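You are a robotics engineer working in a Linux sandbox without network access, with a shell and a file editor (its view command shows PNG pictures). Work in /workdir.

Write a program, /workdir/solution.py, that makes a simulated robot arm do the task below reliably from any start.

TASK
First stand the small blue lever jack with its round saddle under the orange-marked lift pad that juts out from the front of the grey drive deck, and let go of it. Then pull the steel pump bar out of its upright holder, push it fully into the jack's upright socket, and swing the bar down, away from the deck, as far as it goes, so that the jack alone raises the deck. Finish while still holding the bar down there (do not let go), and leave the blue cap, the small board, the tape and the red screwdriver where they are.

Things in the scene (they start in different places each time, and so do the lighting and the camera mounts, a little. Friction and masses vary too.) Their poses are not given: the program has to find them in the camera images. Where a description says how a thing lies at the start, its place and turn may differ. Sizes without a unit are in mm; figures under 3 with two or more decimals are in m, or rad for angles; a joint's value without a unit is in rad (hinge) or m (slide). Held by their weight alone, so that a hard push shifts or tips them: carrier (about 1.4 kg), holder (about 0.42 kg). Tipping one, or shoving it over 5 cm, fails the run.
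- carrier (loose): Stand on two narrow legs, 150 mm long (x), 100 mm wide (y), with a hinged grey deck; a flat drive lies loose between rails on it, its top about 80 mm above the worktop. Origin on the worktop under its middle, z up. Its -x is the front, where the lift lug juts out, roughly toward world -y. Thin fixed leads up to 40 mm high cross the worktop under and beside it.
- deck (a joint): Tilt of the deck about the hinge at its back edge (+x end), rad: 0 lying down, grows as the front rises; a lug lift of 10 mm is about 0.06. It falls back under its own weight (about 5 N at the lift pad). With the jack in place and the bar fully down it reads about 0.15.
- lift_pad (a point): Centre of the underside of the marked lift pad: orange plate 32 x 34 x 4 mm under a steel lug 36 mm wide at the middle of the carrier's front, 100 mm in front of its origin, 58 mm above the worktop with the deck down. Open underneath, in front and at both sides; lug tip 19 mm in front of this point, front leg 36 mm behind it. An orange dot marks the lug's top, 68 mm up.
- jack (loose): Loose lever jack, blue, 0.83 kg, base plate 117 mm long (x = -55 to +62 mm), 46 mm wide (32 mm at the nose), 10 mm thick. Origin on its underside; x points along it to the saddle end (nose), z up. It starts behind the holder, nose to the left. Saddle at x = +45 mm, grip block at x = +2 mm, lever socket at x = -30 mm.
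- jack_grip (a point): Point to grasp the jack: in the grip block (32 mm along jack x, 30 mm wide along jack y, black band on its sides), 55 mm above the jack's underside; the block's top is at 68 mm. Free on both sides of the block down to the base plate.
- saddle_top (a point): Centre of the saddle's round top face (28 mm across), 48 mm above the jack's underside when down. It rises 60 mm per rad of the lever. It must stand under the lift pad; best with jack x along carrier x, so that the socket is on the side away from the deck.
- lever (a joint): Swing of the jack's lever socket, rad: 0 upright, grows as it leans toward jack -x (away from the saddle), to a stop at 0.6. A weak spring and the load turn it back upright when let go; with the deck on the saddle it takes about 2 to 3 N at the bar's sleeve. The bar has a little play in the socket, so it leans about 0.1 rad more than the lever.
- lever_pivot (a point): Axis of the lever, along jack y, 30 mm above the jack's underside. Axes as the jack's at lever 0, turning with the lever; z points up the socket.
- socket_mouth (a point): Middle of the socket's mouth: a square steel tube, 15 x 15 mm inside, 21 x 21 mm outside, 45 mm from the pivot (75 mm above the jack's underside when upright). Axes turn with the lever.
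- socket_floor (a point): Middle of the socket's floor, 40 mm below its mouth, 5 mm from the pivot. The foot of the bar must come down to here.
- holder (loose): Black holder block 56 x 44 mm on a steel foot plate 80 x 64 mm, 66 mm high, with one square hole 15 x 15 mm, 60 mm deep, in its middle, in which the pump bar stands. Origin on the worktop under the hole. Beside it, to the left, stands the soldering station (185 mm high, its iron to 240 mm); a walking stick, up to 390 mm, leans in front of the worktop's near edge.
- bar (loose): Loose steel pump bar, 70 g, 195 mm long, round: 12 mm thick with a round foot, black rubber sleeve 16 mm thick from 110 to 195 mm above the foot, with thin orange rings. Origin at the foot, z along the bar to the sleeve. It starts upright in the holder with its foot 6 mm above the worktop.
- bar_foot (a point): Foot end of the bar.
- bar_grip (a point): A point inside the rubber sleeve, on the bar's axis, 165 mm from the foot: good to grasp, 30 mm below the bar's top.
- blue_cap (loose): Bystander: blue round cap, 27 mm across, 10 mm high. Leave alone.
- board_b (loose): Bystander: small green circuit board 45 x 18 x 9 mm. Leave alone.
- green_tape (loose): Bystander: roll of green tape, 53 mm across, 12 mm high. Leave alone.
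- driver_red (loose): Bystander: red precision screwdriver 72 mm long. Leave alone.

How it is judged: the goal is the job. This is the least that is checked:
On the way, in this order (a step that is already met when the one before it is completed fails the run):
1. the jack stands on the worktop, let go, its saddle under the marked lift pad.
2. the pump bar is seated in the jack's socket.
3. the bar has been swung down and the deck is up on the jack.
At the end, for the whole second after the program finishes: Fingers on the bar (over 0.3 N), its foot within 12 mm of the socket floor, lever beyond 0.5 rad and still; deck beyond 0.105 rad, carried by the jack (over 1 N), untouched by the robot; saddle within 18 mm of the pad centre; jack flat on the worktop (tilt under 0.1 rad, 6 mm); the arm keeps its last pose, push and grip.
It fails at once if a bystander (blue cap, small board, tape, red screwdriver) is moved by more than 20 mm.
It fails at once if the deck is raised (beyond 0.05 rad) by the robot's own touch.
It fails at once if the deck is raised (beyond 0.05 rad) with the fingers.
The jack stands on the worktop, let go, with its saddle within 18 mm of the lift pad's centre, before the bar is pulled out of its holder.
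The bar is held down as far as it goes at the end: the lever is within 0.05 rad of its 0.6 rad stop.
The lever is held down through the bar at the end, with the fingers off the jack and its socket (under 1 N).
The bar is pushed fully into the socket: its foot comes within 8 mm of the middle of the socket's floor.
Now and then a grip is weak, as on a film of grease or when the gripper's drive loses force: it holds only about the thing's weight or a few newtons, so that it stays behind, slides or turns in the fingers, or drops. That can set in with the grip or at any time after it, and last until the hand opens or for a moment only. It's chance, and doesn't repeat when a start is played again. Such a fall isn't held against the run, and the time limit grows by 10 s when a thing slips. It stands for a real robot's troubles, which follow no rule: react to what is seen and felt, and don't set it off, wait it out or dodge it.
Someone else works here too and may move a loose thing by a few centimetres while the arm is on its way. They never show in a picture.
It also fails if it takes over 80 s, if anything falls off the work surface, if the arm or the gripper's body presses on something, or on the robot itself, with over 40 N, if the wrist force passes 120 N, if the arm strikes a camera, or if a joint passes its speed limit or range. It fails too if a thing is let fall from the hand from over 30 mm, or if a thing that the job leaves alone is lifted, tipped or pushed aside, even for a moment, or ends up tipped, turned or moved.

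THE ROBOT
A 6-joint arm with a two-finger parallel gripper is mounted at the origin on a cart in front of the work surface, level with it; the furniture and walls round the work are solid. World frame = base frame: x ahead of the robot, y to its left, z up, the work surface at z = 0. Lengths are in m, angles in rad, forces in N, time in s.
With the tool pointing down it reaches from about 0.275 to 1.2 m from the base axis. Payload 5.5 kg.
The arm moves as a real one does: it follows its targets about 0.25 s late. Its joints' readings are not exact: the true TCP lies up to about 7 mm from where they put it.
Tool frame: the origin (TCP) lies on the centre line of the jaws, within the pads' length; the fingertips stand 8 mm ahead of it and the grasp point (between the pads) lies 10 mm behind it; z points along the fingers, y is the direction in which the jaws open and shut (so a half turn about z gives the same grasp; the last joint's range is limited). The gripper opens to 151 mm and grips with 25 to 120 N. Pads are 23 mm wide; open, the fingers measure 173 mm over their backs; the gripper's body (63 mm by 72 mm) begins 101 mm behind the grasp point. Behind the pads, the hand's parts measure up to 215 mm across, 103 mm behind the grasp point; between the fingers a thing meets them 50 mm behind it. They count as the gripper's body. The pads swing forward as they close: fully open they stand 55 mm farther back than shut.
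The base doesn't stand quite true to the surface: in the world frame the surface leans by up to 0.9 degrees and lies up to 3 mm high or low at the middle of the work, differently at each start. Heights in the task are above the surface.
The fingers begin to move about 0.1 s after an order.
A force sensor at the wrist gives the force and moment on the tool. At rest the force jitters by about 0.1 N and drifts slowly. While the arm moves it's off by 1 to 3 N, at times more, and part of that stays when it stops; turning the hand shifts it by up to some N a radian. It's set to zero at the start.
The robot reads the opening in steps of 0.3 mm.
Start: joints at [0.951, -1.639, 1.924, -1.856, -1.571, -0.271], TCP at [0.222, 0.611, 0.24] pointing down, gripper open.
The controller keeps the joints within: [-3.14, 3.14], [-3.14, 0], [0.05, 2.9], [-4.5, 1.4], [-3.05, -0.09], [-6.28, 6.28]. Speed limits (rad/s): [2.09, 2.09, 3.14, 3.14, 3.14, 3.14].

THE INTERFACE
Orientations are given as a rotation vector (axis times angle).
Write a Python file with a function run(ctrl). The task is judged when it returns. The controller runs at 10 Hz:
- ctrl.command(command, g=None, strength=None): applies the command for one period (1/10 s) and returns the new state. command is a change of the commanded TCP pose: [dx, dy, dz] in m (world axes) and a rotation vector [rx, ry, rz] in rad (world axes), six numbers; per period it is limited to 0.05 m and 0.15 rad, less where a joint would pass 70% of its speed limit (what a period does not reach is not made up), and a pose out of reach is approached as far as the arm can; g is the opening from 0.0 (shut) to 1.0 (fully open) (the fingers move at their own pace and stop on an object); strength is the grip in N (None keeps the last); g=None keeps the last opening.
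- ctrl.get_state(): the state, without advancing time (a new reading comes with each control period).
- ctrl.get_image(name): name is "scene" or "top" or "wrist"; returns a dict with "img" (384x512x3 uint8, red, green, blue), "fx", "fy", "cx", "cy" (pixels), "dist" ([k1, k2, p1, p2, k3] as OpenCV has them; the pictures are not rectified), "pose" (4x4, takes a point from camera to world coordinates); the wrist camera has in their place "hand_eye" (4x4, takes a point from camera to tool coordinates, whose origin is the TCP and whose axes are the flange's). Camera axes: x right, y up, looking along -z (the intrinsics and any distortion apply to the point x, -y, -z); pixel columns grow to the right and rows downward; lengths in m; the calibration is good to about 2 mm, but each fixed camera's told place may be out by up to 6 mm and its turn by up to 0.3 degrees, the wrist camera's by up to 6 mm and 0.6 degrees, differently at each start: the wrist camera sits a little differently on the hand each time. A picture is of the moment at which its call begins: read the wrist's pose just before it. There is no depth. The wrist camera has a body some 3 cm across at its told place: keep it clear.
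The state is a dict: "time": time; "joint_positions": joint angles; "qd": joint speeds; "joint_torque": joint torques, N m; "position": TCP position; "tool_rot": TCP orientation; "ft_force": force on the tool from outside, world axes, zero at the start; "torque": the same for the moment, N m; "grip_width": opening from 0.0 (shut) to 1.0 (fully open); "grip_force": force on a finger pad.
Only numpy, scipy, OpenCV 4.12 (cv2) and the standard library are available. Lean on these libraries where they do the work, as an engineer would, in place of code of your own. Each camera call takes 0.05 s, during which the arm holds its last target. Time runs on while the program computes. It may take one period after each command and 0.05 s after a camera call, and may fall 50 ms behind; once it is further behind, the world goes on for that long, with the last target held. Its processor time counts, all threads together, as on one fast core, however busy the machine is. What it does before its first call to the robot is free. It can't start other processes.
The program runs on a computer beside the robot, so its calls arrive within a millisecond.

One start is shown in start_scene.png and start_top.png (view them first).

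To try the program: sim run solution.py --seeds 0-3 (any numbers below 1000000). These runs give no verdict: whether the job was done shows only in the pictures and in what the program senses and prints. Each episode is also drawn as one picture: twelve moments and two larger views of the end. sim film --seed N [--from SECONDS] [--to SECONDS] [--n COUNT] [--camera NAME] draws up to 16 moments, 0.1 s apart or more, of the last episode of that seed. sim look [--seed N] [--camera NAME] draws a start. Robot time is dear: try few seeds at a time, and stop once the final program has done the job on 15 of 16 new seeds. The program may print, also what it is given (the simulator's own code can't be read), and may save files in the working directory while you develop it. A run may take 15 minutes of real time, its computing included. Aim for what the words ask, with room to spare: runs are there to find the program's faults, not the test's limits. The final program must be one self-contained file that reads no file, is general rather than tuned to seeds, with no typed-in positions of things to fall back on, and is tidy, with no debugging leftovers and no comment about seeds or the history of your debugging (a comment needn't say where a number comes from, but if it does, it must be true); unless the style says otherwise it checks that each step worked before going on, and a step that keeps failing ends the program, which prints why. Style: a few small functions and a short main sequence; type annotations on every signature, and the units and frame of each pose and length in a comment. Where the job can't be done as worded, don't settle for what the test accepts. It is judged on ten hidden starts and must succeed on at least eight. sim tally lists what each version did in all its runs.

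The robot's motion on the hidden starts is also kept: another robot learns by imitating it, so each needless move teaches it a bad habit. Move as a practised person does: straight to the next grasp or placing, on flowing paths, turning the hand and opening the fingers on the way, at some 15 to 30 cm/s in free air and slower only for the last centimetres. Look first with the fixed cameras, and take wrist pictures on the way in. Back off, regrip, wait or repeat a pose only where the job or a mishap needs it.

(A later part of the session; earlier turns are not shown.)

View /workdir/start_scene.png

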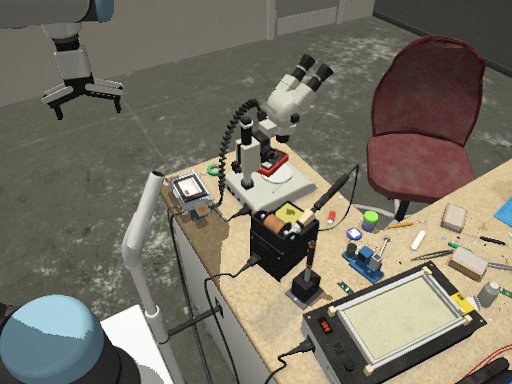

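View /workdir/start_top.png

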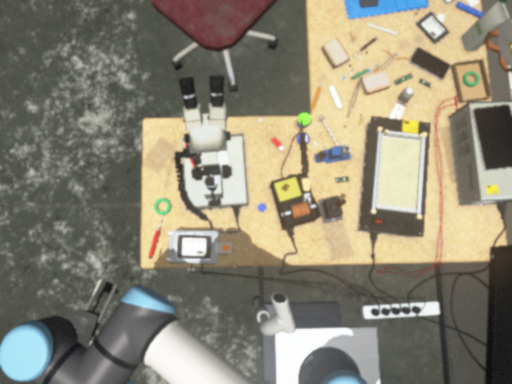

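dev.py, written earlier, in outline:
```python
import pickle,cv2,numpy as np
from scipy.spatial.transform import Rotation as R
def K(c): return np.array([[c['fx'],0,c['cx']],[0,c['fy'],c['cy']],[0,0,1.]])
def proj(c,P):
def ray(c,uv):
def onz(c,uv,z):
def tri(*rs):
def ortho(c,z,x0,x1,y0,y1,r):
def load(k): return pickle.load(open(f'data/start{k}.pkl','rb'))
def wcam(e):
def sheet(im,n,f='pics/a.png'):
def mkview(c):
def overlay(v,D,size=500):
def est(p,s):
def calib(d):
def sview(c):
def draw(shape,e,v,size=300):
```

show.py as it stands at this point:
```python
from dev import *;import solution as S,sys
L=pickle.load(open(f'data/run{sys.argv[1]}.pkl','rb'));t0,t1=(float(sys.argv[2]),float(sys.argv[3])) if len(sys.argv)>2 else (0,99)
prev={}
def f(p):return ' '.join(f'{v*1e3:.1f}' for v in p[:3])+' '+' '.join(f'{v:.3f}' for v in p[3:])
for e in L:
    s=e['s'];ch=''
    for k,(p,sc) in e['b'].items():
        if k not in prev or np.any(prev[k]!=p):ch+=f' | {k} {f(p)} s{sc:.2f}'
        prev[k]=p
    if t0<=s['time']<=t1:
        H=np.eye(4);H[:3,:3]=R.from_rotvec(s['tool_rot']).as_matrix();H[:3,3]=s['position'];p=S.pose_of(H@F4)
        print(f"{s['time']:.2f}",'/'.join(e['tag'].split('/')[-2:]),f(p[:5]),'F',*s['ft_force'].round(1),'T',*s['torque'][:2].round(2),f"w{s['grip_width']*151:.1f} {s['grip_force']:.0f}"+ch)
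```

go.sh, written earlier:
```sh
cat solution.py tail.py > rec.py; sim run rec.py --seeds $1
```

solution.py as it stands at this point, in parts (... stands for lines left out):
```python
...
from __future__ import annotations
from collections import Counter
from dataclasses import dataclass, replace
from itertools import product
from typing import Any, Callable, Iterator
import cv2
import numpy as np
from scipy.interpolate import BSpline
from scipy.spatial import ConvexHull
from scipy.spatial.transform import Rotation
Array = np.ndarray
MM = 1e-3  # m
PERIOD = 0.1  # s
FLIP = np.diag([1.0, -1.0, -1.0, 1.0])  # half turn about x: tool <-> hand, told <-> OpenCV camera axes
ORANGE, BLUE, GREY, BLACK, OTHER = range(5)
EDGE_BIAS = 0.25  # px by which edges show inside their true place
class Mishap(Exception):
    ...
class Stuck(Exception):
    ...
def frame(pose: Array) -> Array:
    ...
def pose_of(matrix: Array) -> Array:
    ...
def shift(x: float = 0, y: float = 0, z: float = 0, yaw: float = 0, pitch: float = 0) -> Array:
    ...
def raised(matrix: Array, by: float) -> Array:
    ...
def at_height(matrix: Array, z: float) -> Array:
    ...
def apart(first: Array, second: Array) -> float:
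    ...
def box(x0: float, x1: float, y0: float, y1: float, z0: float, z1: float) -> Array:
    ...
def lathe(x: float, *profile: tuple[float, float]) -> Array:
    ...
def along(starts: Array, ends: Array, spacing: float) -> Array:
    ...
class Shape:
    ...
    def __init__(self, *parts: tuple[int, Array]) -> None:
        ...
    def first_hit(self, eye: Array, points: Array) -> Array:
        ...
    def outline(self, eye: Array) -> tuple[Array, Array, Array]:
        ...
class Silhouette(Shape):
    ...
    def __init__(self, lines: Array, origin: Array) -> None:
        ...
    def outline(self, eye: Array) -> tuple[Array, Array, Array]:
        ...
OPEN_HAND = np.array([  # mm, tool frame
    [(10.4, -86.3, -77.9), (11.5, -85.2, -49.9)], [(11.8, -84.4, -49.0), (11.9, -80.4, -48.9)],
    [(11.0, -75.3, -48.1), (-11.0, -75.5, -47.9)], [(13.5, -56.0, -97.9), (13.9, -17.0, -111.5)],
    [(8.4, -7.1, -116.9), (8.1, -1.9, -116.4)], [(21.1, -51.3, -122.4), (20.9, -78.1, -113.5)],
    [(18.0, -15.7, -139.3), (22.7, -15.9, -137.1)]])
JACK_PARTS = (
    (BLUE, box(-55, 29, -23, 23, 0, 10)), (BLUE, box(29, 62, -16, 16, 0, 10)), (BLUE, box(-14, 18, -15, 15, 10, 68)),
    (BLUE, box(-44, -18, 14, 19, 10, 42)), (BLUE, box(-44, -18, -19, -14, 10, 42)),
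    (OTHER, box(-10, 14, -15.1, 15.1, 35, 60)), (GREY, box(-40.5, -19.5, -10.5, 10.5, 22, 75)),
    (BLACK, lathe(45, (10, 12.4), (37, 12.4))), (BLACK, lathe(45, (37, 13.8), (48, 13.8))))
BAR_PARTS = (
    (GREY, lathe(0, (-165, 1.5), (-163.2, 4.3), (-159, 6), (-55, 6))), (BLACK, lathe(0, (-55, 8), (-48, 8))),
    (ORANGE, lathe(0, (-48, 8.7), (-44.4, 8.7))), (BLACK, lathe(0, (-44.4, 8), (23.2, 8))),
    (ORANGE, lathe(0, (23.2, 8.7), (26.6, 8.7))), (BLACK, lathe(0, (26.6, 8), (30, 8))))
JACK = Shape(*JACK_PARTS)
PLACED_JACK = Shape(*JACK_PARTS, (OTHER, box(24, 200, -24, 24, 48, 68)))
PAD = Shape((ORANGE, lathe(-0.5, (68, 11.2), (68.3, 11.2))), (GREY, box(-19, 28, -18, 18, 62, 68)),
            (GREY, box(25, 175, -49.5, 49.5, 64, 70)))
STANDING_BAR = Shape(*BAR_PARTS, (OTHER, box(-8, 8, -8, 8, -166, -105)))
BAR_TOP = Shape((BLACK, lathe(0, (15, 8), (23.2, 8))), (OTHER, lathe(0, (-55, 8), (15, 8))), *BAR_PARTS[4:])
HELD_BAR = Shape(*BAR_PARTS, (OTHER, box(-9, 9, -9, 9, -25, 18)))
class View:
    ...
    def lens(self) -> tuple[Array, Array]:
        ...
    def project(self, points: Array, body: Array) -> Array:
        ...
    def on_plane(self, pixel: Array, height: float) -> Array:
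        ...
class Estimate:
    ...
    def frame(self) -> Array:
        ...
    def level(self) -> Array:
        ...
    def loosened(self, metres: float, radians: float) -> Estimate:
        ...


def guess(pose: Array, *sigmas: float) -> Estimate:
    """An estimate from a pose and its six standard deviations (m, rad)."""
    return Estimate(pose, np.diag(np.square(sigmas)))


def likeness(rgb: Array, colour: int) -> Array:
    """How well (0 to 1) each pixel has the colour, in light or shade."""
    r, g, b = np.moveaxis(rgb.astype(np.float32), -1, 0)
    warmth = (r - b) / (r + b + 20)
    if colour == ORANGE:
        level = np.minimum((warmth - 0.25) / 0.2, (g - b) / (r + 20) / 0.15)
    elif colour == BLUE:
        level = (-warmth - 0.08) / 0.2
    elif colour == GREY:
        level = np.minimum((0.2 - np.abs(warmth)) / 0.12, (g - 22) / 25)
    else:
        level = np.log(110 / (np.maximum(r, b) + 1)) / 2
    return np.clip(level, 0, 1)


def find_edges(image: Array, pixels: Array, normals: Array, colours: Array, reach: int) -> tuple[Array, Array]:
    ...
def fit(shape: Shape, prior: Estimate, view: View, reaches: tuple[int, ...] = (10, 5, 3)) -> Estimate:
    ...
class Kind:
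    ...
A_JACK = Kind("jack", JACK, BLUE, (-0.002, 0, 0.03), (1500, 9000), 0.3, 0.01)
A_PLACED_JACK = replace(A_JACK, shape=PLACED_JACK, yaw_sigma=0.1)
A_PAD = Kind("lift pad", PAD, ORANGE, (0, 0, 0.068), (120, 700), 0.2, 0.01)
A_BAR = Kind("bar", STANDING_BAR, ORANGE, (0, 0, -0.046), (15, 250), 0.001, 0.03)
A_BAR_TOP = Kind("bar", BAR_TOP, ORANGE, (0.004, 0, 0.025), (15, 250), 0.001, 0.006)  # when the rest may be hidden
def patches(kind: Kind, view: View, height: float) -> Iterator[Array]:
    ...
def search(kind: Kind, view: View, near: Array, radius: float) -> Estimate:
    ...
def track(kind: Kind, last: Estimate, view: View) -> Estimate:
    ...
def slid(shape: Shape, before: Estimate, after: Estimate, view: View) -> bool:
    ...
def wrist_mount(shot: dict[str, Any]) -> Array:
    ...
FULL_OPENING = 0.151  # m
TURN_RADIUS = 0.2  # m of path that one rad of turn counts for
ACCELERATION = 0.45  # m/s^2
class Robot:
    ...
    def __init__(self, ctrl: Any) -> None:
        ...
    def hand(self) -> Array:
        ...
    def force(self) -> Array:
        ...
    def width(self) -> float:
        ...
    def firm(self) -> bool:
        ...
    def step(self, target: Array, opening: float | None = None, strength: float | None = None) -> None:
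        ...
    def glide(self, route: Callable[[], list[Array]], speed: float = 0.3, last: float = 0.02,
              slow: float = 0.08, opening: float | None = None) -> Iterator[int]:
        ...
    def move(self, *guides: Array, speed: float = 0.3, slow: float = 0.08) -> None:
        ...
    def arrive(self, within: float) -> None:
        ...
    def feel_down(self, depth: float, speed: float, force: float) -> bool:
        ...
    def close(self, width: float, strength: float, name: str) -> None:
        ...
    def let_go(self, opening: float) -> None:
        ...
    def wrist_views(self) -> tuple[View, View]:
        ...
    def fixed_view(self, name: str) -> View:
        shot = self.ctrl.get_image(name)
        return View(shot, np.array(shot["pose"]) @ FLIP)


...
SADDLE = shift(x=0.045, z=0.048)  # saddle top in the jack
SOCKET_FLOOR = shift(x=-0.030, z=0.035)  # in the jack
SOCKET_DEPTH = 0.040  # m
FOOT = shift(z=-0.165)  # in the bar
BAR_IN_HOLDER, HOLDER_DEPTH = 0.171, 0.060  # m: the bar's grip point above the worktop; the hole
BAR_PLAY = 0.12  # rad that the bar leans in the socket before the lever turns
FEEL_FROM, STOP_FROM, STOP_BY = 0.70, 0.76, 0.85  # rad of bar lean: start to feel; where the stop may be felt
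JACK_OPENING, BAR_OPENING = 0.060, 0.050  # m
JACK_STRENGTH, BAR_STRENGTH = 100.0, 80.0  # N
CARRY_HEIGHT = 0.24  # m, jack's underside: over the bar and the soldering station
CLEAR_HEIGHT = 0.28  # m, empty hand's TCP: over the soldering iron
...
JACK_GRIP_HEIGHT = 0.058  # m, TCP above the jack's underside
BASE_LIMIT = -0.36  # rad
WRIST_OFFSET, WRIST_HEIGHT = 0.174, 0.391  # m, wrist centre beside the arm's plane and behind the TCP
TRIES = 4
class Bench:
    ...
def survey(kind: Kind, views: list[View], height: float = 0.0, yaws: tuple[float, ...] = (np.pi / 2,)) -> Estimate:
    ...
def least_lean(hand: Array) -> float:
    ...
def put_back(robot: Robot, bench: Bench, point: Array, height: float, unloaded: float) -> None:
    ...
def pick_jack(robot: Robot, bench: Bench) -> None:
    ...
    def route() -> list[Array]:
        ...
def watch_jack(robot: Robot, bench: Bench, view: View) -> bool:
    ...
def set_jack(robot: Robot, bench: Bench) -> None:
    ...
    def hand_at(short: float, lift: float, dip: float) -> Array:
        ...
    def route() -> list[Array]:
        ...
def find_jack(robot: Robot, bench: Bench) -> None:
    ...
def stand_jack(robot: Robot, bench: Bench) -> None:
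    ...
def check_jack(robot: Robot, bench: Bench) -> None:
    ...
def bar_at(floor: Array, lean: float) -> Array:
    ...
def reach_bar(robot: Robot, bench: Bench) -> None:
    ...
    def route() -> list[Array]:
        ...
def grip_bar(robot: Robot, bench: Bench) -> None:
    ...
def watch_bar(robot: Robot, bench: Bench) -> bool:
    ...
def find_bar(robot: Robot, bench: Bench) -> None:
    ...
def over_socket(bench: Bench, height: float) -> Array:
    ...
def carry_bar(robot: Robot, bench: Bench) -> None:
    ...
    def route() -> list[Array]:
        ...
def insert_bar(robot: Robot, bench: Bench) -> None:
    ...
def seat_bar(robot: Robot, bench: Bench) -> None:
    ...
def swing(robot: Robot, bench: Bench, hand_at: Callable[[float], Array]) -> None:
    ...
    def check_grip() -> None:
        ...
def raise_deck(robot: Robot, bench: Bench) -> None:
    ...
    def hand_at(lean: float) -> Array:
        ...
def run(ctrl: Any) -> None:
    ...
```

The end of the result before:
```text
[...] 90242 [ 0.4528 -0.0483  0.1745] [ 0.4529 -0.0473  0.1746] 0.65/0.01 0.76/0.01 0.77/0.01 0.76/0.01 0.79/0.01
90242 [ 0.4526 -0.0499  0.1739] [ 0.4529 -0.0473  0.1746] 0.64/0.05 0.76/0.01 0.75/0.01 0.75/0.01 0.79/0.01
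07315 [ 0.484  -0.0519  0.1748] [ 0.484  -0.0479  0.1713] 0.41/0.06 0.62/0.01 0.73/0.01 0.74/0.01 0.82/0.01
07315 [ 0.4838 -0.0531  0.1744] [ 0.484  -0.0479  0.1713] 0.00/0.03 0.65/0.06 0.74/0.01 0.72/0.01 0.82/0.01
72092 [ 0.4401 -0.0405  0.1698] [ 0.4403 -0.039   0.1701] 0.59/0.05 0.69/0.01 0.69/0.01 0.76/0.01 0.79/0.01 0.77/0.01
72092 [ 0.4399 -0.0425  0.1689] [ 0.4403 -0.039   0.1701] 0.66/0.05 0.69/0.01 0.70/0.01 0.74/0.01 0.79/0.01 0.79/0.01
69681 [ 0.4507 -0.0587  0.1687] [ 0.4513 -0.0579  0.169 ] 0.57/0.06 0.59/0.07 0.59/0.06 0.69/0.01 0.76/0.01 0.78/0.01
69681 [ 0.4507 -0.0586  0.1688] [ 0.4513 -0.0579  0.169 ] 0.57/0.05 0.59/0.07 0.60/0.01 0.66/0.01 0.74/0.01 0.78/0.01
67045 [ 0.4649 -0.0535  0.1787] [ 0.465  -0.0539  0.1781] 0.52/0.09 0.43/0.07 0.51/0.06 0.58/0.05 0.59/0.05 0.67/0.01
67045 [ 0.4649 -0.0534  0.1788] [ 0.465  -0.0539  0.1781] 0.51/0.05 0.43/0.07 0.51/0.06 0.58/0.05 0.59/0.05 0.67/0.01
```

```bash
cd /workdir; python3 - <<'E'
s=open('solution.py').read()
s=s.replace('''        shot = self.ctrl.get_image(name)
        return View(shot, np.array(shot["pose"]) @ FLIP)''','''        """A picture of a fixed camera, for things that stand in the world."""
        shot = self.ctrl.get_image(name)
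        return View({**shot, "img": without_glare(shot["img"])}, np.array(shot["pose"]) @ FLIP)''')
s=s.replace('''def likeness(''','''def without_glare(image: Array) -> Array:
    """The picture less the veil that the bright worktop lays over the dark things on it."""
    darkest = cv2.erode(cv2.blur(image, (3, 3)), np.ones((91, 91), np.uint8))
    return cv2.subtract(image, cv2.convertScaleAbs(cv2.blur(np.minimum(darkest, 60), (45, 45)), alpha=0.7))


def likeness(''')
open('solution.py','w').write(s)
E
python3 - <<'E'
from dev import *;from solution import *
for kind,cam,z in((A_BAR,'scene',.171),(A_JACK,'scene',0),(A_JACK,'top',0),(A_PAD,'scene',0),(A_PAD,'top',0)):
  P=[]
  for f in (lambda i:i,without_glare):
    o=[]
    for k in range(32):
        c=dict(load(k)[cam]);c['img']=f(c['img']);o.append(search(kind,sview(c),np.array([.55,.1,z,1.57,0,0]),.35))
    print(kind.name,cam,*[f'{e.score*100:.0f}' for e in o]);P.append(np.array([e.pose[:2] for e in o]))
  print(np.abs(P[0]-P[1]).max(1).round(3).tolist())
E
rm data/run*; sh go.sh 20-25 | tee out.txt | grep -v drawn; python3 summ.py
```

```text
bar scene 40 45 45 58 49 52 34 47 49 39 56 50 53 41 60 55 47 51 47 55 60 54 51 37 48 59 51 60 63 40 53 62
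bar scene 66 53 44 66 56 63 58 66 68 40 67 55 66 68 63 62 58 60 56 70 60 63 54 60 69 73 63 72 71 70 54 68
[0.001, 0.0, 0.0, 0.0, 0.0, 0.0, 0.001, 0.0, 0.0, 0.0, 0.0, 0.0, 0.001, 0.002, 0.0, 0.0, 0.0, 0.0, 0.0, 0.001, 0.0, 0.0, 0.0, 0.001, 0.001, 0.0, 0.0, 0.0, 0.0, 0.001, 0.0, 0.0]
jack scene 50 84 71 73 48 83 55 63 0 81 52 84 43 58 80 85 78 65 84 0 77 69 82 59 0 85 79 82 81 37 73 80
jack scene 81 82 75 81 83 84 84 78 58 85 82 84 86 90 78 86 80 68 84 76 81 76 82 89 0 85 81 83 84 65 83 81
[0.0, 0.0, 0.0, 0.0, 0.0, 0.0, 0.0, 0.0, 0.15, 0.0, 0.0, 0.0, 0.0, 0.0, 0.0, 0.0, 0.0, 0.0, 0.0, 0.163, 0.0, 0.0, 0.0, 0.0, 0.0, 0.0, 0.0, 0.0, 0.0, 0.001, 0.0, 0.0]
jack top 62 67 62 52 63 57 25 67 59 61 56 51 55 54 58 32 32 0 64 58 57 42 39 67 56 48 36 37 63 45 57 70
jack top 66 68 65 55 64 59 58 68 60 68 62 58 59 61 59 58 60 55 64 58 61 67 71 69 63 53 66 67 64 48 60 71
[0.0, 0.0, 0.0, 0.0, 0.0, 0.0, 0.0, 0.0, 0.0, 0.0, 0.0, 0.0, 0.0, 0.0, 0.0, 0.001, 0.0, 0.152, 0.0, 0.0, 0.0, 0.0, 0.0, 0.0, 0.0, 0.0, 0.0, 0.0, 0.0, 0.0, 0.0, 0.0]
lift pad scene 78 77 75 77 75 78 81 75 80 79 79 80 83 79 77 83 78 78 78 80 81 82 81 81 80 79 81 75 82 79 79 81
lift pad scene 81 81 77 79 80 80 84 79 84 79 78 82 85 82 79 86 81 81 85 84 84 81 82 84 81 81 83 76 85 83 82 85
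[0.0, 0.0, 0.0, 0.0, 0.0, 0.001, 0.0, 0.0, 0.0, 0.0, 0.001, 0.0, 0.0, 0.0, 0.0, 0.0, 0.0, 0.0, 0.001, 0.001, 0.0, 0.0, 0.0, 0.0, 0.0, 0.0, 0.0, 0.0, 0.0, 0.0, 0.0, 0.0]
lift pad top 86 81 85 88 87 89 90 89 86 82 77 89 84 83 78 86 36 90 91 76 83 81 82 84 86 83 78 66 88 89 69 82
lift pad top 88 84 87 90 90 88 91 89 87 55 81 90 86 84 79 88 90 90 90 81 85 82 86 85 85 89 80 75 88 89 69 84
[0.0, 0.0, 0.0, 0.0, 0.0, 0.0, 0.0, 0.0, 0.0, 0.0, 0.0, 0.0, 0.0, 0.0, 0.0, 0.0, 0.333, 0.0, 0.0, 0.0, 0.0, 0.0, 0.0, 0.0, 0.0, 0.0, 0.0, 0.0, 0.0, 0.0, 0.0, 0.0]
seed 20: ran (23.47 s, 0.27 s of it while the program computed)
  peaks (forces smoothed over 0.04 s; joint_speed as a share of its limit): {'wrist_N': 23.62, 'joint_speed': 0.32}; upsets: ['jack was moved 26 mm at 3.1 s']
  printed:
    Done: the bar is held down at the lever's stop.
    log 83401
seed 21: ran (23.58 s, 0.18 s of it while the program computed)
  peaks (forces smoothed over 0.04 s; joint_speed as a share of its limit): {'wrist_N': 20.64, 'joint_speed': 0.3}
  printed:
    Done: the bar is held down at the lever's stop.
    log 08314
seed 22: ran (23.67 s, 0.72 s of it while the program computed)
  peaks (forces smoothed over 0.04 s; joint_speed as a share of its limit): {'wrist_N': 21.7, 'joint_speed': 0.32}
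  printed:
    Done: the bar is held down at the lever's stop.
    log 01088
seed 23: ran (25.63 s, 0.18 s of it while the program computed)
  peaks (forces smoothed over 0.04 s; joint_speed as a share of its limit): {'wrist_N': 20.67, 'joint_speed': 0.31}; upsets: ['jack was moved 27 mm at 3.0 s']
  printed:
    Trying again: the jack slipped out of the fingers.
    Done: the bar is held down at the lever's stop.
    log 65520
seed 24: ran (24.07 s, 0.17 s of it while the program computed)
  peaks (forces smoothed over 0.04 s; joint_speed as a share of its limit): {'wrist_N': 22.97, 'joint_speed': 0.31}; upsets: ['jack was moved 35 mm at 3.1 s']
  printed:
    Done: the bar is held down at the lever's stop.
    log 74989
seed 25: ran (24.13 s, 0.28 s of it while the program computed)
  peaks (forces smoothed over 0.04 s; joint_speed as a share of its limit): {'wrist_N': 22.63, 'joint_speed': 0.32}
  printed:
    Done: the bar is held down at the lever's stop.
    log 88221
6 run
83401 q1min -0.346 jack mv27 z7.8 s0.60 pad mv3 z1.2 s0.66 | setF 4 z2.7 | miss 0.5 floor 1.7 F23 lat2.5 held -0.654 s0.88 | lean 0.788 F[-1.8  1.   2.5]
08314 q1min -0.362 jack mv8 z4.5 s0.75 pad mv12 z4.1 s0.61 | setF 7 z6.2 | miss 0.2 floor 3.4 F15 lat1.0 held -0.782 s0.90 | lean 0.825 F[-2.3 -0.6  6.8]
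01088 q1min -0.324 jack mv11 z2.2 s0.72 pad mv9 z-1.1 s0.73 | setF 3 z2.0 | miss 1.0 floor 2.7 F21 lat2.6 held -0.672 s0.83 | lean 0.801 F[-2.7 -0.   3.3]
65520 q1min -0.322 jack mv17 z9.6 s0.75 pad mv6 z2.7 s0.81 | setF 6 z6.4 | miss 0.5 floor 2.3 F17 lat1.3 held -0.683 s0.76 | lean 0.800 F[-2.2 -0.9  4.8]
74989 q1min -0.343 jack mv30 z1.3 s0.60 pad mv8 z0.8 s0.76 | setF 6 z2.4 | miss 1.1 floor 2.1 F13 lat1.3 held -0.703 s0.83 | lean 0.837 F[-2.2 -1.3  6.3]
88221 q1min -0.344 jack mv7 z3.7 s0.70 pad mv7 z5.0 s0.76 | setF 9 z5.2 | miss 0.3 floor 1.6 F24 lat2.7 held -0.705 s0.83 | lean 0.800 F[-2.4 -1.2  5.9]
```

```bash
cd /workdir; grep drawn out.txt; python3 show.py 65520 2.8 9 | cut -c1-170; for k in 83401 74989 01088; do python3 show.py $k 10 99 | grep "swing " | cut -c1-110;echo; done; python3 - <<'E'
import pickle,numpy as np
for k in ('01088','83401'):
  L=pickle.load(open(f'data/run{k}.pkl','rb'))
  for a,b in zip(L,L[1:]):
    dt=b['s']['time']-a['s']['time']-.1-.05*sum(n in a for n in('wrist','scene','top'))
    if dt>.01:print(k,round(b['s']['time'],2),b['tag'],round(dt,2))
E
```

```bash
cd /workdir; cp $(ls -t pics/film_*_22.png | head -1) pics/a.png
```

View /workdir/pics/a.png

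```text
seed 20 drawn, picture: /workdir/pics/film_48_20.png
seed 21 drawn, picture: /workdir/pics/film_48_21.png
seed 22 drawn, picture: /workdir/pics/film_48_22.png
seed 23 drawn, picture: /workdir/pics/film_48_23.png
seed 24 drawn, picture: /workdir/pics/film_48_24.png
seed 25 drawn, picture: /workdir/pics/film_48_25.png
2.83 pick_jack/glide 587.7 105.4 279.6 1.341 0.000 F 1.5 0.9 0.2 T -0.03 -0.03 w60.1 0
2.93 pick_jack/glide 605.1 81.2 276.9 1.346 0.000 F 0.9 1.1 1.7 T -0.02 -0.0 w60.1 0
3.03 pick_jack/glide 622.4 57.0 273.1 1.352 0.000 F -0.8 1.0 -0.2 T -0.04 -0.03 w60.1 0
3.18 pick_jack/glide 645.9 23.7 265.3 1.359 0.000 F -1.3 0.3 1.0 T -0.06 -0.03 w60.1 0
3.28 pick_jack/glide 659.6 4.5 258.0 1.364 0.000 F -0.3 -0.1 1.6 T -0.09 -0.05 w60.1 0
3.43 pick_jack/glide 676.4 -18.3 238.5 1.369 0.000 F -0.6 -0.3 -0.6 T -0.32 0.1 w60.1 0 | jack 708.0 -25.7 4.8 1.374 0.002 -0.003 s0.75
3.53 pick_jack/glide 688.1 -24.1 223.2 1.371 0.000 F -0.1 0.5 -0.4 T -0.15 -0.12 w60.1 0
3.68 pick_jack/glide 700.4 -25.7 205.7 1.373 0.000 F -0.5 -0.1 1.3 T -0.05 -0.11 w60.1 0 | jack 707.7 -25.0 7.7 1.375 0.002 -0.006 s0.79
3.78 pick_jack/glide 704.7 -25.7 193.2 1.374 0.000 F 0.1 0.6 1.4 T -0.02 -0.08 w60.1 0
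3.93 pick_jack/glide 707.0 -25.4 168.3 1.374 -0.000 F -0.7 -0.4 0.2 T -0.02 -0.02 w60.1 0 | jack 707.7 -24.6 8.6 1.374 0.003 -0.007 s0.70
4.03 pick_jack/glide 707.8 -25.2 152.3 1.374 0.000 F -0.8 -0.3 1.7 T -0.02 -0.01 w60.1 0
4.18 pick_jack/glide 707.8 -24.9 129.5 1.374 -0.000 F 0.4 0.9 0.4 T -0.02 0.01 w60.1 0 | jack 707.7 -24.6 9.2 1.374 0.005 -0.009 s0.65
4.28 pick_jack/glide 708.0 -24.8 117.5 1.374 0.000 F -0.2 -0.2 -0.1 T -0.02 -0.01 w60.1 0
4.43 pick_jack/glide 707.8 -24.7 102.5 1.374 0.000 F -0.5 0.0 -1.1 T -0.03 -0.01 w60.1 0 | jack 707.9 -24.6 9.6 1.373 0.007 -0.010 s0.76
4.53 pick_jack/glide 707.9 -24.6 94.9 1.373 0.000 F 0.2 0.8 -0.2 T -0.02 -0.02 w60.1 0
4.68 pick_jack/glide 707.9 -24.6 84.3 1.373 0.000 F 0.0 0.2 0.3 T -0.01 0.0 w60.1 0 | jack 707.9 -24.7 9.8 1.373 0.008 -0.010 s0.76
4.78 pick_jack/glide 708.0 -24.6 78.2 1.373 0.000 F -0.1 0.2 0.2 T -0.03 -0.01 w60.1 0
4.93 pick_jack/arrive 707.9 -24.6 71.7 1.373 0.000 F -0.6 0.1 0.3 T -0.02 -0.01 w60.1 0 | jack 708.0 -24.7 10.0 1.373 0.009 -0.011 s0.75
5.03 pick_jack/close 707.9 -24.7 69.7 1.373 0.000 F 0.1 0.9 0.1 T -0.03 -0.01 w60.1 0
5.13 pick_jack/close 707.9 -24.7 68.7 1.373 0.000 F -0.5 0.7 0.2 T -0.02 -0.01 w45.8 0
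5.23 pick_jack/close 707.9 -24.6 68.2 1.373 0.000 F -14.3 2.9 10.9 T 0.88 4.68 w29.9 7
5.33 pick_jack/close 708.8 -24.9 69.1 1.373 0.000 F -4.6 1.7 17.2 T 0.45 1.7 w24.6 105
5.48 set_jack/glide 708.8 -24.9 69.2 1.373 0.000 F 0.7 0.3 4.4 T -0.07 -0.58 w24.6 103 | held -0.0 -0.5 -59.3 -0.001 0.010 -0.008 s0.72
5.58 set_jack/glide 707.9 -24.7 71.2 1.373 0.000 F 1.3 0.7 -3.0 T -0.14 -0.71 w24.0 103
5.73 set_jack/glide 707.9 -24.7 82.4 1.373 -0.000 F -1.1 0.8 1.3 T 0.05 0.11 w21.0 106
5.83 set_jack/glide 708.9 -25.0 95.3 1.373 0.000 F -0.6 -0.2 -1.7 T -0.11 0.05 w3.4 0
5.93 find_jack/let_go 708.4 -24.8 112.3 1.373 -0.000 F -2.5 -0.3 2.0 T -0.02 -0.01 w0.0 0
6.03 find_jack/let_go 708.7 -24.9 127.1 1.373 0.000 F -0.8 0.4 2.3 T -0.02 -0.03 w14.2 0
6.13 find_jack/let_go 708.5 -24.8 135.4 1.373 0.000 F -0.3 -0.1 1.5 T -0.03 -0.0 w30.5 0
6.23 find_jack/let_go 708.3 -24.8 139.5 1.373 0.000 F -0.0 0.4 0.4 T -0.03 -0.0 w46.4 0
6.33 pick_jack/glide 708.2 -24.7 141.3 1.373 0.000 F 0.2 0.5 0.4 T -0.02 -0.01 w59.8 0
6.48 pick_jack/glide 707.9 -24.7 138.1 1.373 0.000 F 0.4 0.4 0.8 T -0.04 -0.08 w60.1 0 | jack 682.3 -19.0 9.0 1.421 0.009 -0.013 s0.59
6.58 pick_jack/glide 705.5 -24.2 131.5 1.378 0.000 F 0.3 -0.9 1.0 T -0.03 -0.04 w60.1 0
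6.73 pick_jack/glide 699.8 -22.9 116.8 1.388 0.000 F 1.3 0.5 0.1 T -0.01 0.01 w60.1 0 | jack 682.4 -18.9 9.4 1.421 0.010 -0.015 s0.73
6.83 pick_jack/glide 696.5 -22.1 107.9 1.394 0.000 F -0.4 0.1 0.6 T -0.02 -0.0 w60.1 0
6.98 pick_jack/glide 692.3 -21.2 96.2 1.402 0.000 F -0.1 0.4 -0.2 T -0.02 -0.0 w60.1 0 | jack 682.5 -19.0 9.5 1.422 0.011 -0.015 s0.78
7.08 pick_jack/glide 690.1 -20.7 89.7 1.407 0.000 F 0.0 0.3 0.6 T -0.03 -0.01 w60.1 0
7.23 pick_jack/glide 686.8 -19.9 80.2 1.413 0.000 F 0.2 0.4 0.1 T -0.01 -0.0 w60.1 0 | jack 682.5 -19.1 9.6 1.422 0.013 -0.014 s0.75
7.33 pick_jack/arrive 685.0 -19.6 75.0 1.417 0.000 F 0.1 -0.2 -0.2 T -0.02 0.02 w60.1 0
7.43 pick_jack/arrive 683.8 -19.3 71.4 1.419 0.000 F 0.4 0.6 -0.8 T -0.02 -0.0 w60.1 0
7.53 pick_jack/close 683.1 -19.1 69.4 1.421 -0.000 F 0.1 0.2 -0.3 T -0.02 0.0 w60.1 0
7.63 pick_jack/close 682.8 -19.1 68.5 1.421 0.000 F 0.3 0.3 -0.3 T -0.02 -0.01 w45.8 0
7.73 pick_jack/close 682.5 -19.1 68.0 1.422 0.000 F -11.9 1.5 10.6 T 0.4 3.84 w29.9 6
7.83 pick_jack/close 683.5 -19.3 68.9 1.422 0.000 F -4.0 1.4 17.0 T 0.44 1.49 w24.6 104
7.98 set_jack/glide 683.4 -19.3 69.0 1.422 0.000 F 2.7 -0.1 2.3 T -0.19 -1.26 w24.6 103 | held -0.1 -0.4 -59.3 -0.002 0.014 -0.007 s0.64
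8.08 set_jack/glide 681.8 -18.9 70.3 1.422 -0.000 F -0.4 0.4 -11.6 T -0.01 0.15 w24.3 104
8.23 set_jack/glide 681.7 -18.8 81.3 1.422 -0.000 F 0.6 1.5 -9.9 T -0.11 -0.1 w24.3 104
8.33 set_jack/glide 681.6 -18.8 93.3 1.422 -0.000 F -0.6 1.4 -10.6 T -0.09 -0.02 w24.3 104
8.48 set_jack/glide 682.4 -19.1 120.3 1.422 -0.000 F -0.0 0.1 -10.2 T -0.12 -0.13 w24.3 104
8.58 set_jack/glide 682.4 -19.0 140.7 1.422 -0.000 F -0.1 -0.2 -10.6 T -0.09 -0.04 w24.3 104
8.73 set_jack/glide 683.0 -19.2 175.6 1.422 -0.000 F 0.9 -1.0 -9.5 T -0.13 -0.15 w24.3 104
8.83 set_jack/glide 682.2 -18.6 198.3 1.422 -0.000 F 0.0 -0.8 -11.1 T -0.3 -0.29 w24.3 104
8.98 set_jack/glide 676.9 -14.3 233.1 1.421 0.001 F 3.2 -1.8 -8.4 T -0.4 -0.47 w24.3 104
21.15 raise_deck/swing 398.4 124.3 161.4 1.529 -0.009 F -0.1 0.6 1.2 T -0.04 0.07 w12.3 80
21.25 raise_deck/swing 398.4 121.6 159.2 1.529 -0.031 F -0.8 0.8 -0.5 T -0.08 0.3 w12.3 80
21.35 raise_deck/swing 398.4 119.6 157.5 1.529 -0.048 F -1.8 0.7 0.8 T -0.14 0.44 w12.3 80
21.45 raise_deck/swing 398.4 117.8 155.9 1.530 -0.063 F -1.6 1.4 -0.5 T -0.23 0.53 w12.3 80
21.55 raise_deck/swing 398.4 116.2 154.5 1.530 -0.076 F -1.2 1.1 -0.3 T -0.3 0.58 w12.3 80
21.65 raise_deck/swing 398.3 114.8 153.1 1.530 -0.089 F -1.9 0.9 -0.5 T -0.39 0.61 w12.3 80
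21.75 raise_deck/swing 398.3 113.3 151.7 1.530 -0.101 F -1.5 0.4 -0.0 T -0.48 0.63 w12.3 80
21.85 raise_deck/swing 398.2 111.9 150.3 1.530 -0.113 F -1.0 0.7 1.3 T -0.46 0.62 w12.3 80
21.95 raise_deck/swing 398.2 110.6 149.0 1.530 -0.125 F -2.1 0.7 1.5 T -0.28 0.68 w12.3 80
22.05 raise_deck/swing 398.2 109.3 147.7 1.530 -0.136 F -1.8 1.0 2.5 T -0.23 0.73 w12.3 80

21.43 raise_deck/swing 371.2 127.5 162.5 1.444 0.040 F -2.2 -1.9 3.9 T -0.67 0.33 w12.3 81
21.52 raise_deck/swing 371.0 124.8 160.3 1.444 0.018 F -0.8 -2.4 4.1 T -0.79 0.57 w12.3 81
21.62 raise_deck/swing 370.8 122.7 158.6 1.444 0.001 F -2.0 -2.1 4.2 T -0.92 0.78 w12.3 81
21.73 raise_deck/swing 370.6 121.0 157.0 1.444 -0.014 F -2.8 -2.1 4.3 T -1.05 0.92 w12.3 81
21.82 raise_deck/swing 370.5 119.4 155.6 1.444 -0.027 F -2.0 -1.5 4.3 T -1.13 0.99 w12.3 81
21.93 raise_deck/swing 370.3 117.9 154.2 1.445 -0.039 F -2.6 -2.2 4.7 T -1.24 1.05 w12.3 81
22.02 raise_deck/swing 370.1 116.4 152.8 1.445 -0.051 F -2.6 -2.5 5.1 T -1.36 1.1 w12.3 81
22.12 raise_deck/swing 370.0 115.0 151.4 1.445 -0.064 F -2.3 -3.3 5.0 T -1.48 1.13 w12.3 81
22.23 raise_deck/swing 369.8 113.6 150.0 1.445 -0.076 F -2.6 -2.7 5.2 T -1.58 1.17 w12.3 81
22.32 raise_deck/swing 369.6 112.2 148.6 1.445 -0.088 F -2.1 -2.9 5.1 T -1.55 0.99 w12.3 81
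22.43 raise_deck/swing 369.5 110.9 147.2 1.445 -0.100 F -2.7 -2.0 4.5 T -1.37 1.08 w12.3 81
22.52 raise_deck/swing 369.3 109.6 145.7 1.445 -0.112 F -2.6 -1.8 5.5 T -1.15 1.1 w12.3 81
22.62 raise_deck/swing 369.2 108.3 144.3 1.445 -0.124 F -2.0 -0.7 6.3 T -0.9 1.09 w12.3 81
22.73 raise_deck/swing 369.1 107.2 143.0 1.445 -0.135 F -2.2 -1.3 6.3 T -0.82 1.11 w12.3 81

21.27 raise_deck/swing 407.3 114.8 162.8 1.552 0.009 F -0.2 -0.3 1.1 T -0.3 0.24 w12.3 80
21.37 raise_deck/swing 407.3 112.1 160.7 1.552 -0.013 F -0.3 -0.9 1.8 T -0.31 0.5 w12.3 80
21.47 raise_deck/swing 407.4 110.0 158.9 1.552 -0.031 F -1.4 -1.0 0.9 T -0.37 0.64 w12.3 80
21.57 raise_deck/swing 407.4 108.2 157.4 1.552 -0.045 F -1.8 -0.2 0.7 T -0.44 0.73 w12.3 80
21.67 raise_deck/swing 407.4 106.7 156.0 1.552 -0.058 F -1.8 -0.9 0.9 T -0.53 0.79 w12.3 80
21.77 raise_deck/swing 407.4 105.1 154.6 1.552 -0.071 F -1.0 -0.6 1.1 T -0.63 0.82 w12.3 80
21.87 raise_deck/swing 407.4 103.7 153.2 1.552 -0.083 F -1.9 -1.5 0.9 T -0.73 0.84 w12.3 80
21.97 raise_deck/swing 407.4 102.3 151.8 1.552 -0.095 F -1.8 -0.5 0.9 T -0.71 0.86 w12.3 80
22.07 raise_deck/swing 407.4 100.9 150.5 1.552 -0.107 F -2.3 0.3 2.5 T -0.57 0.94 w12.3 80
22.17 raise_deck/swing 407.4 99.5 149.1 1.552 -0.120 F -2.4 0.6 3.2 T -0.43 1.02 w12.3 80
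22.27 raise_deck/swing 407.4 98.3 147.8 1.552 -0.130 F -2.7 -0.0 3.3 T -0.41 1.07 w12.3 81

01088 0.92 stand_jack/pick_jack/glide 0.67
83401 0.45 stand_jack/pick_jack/glide 0.2
```

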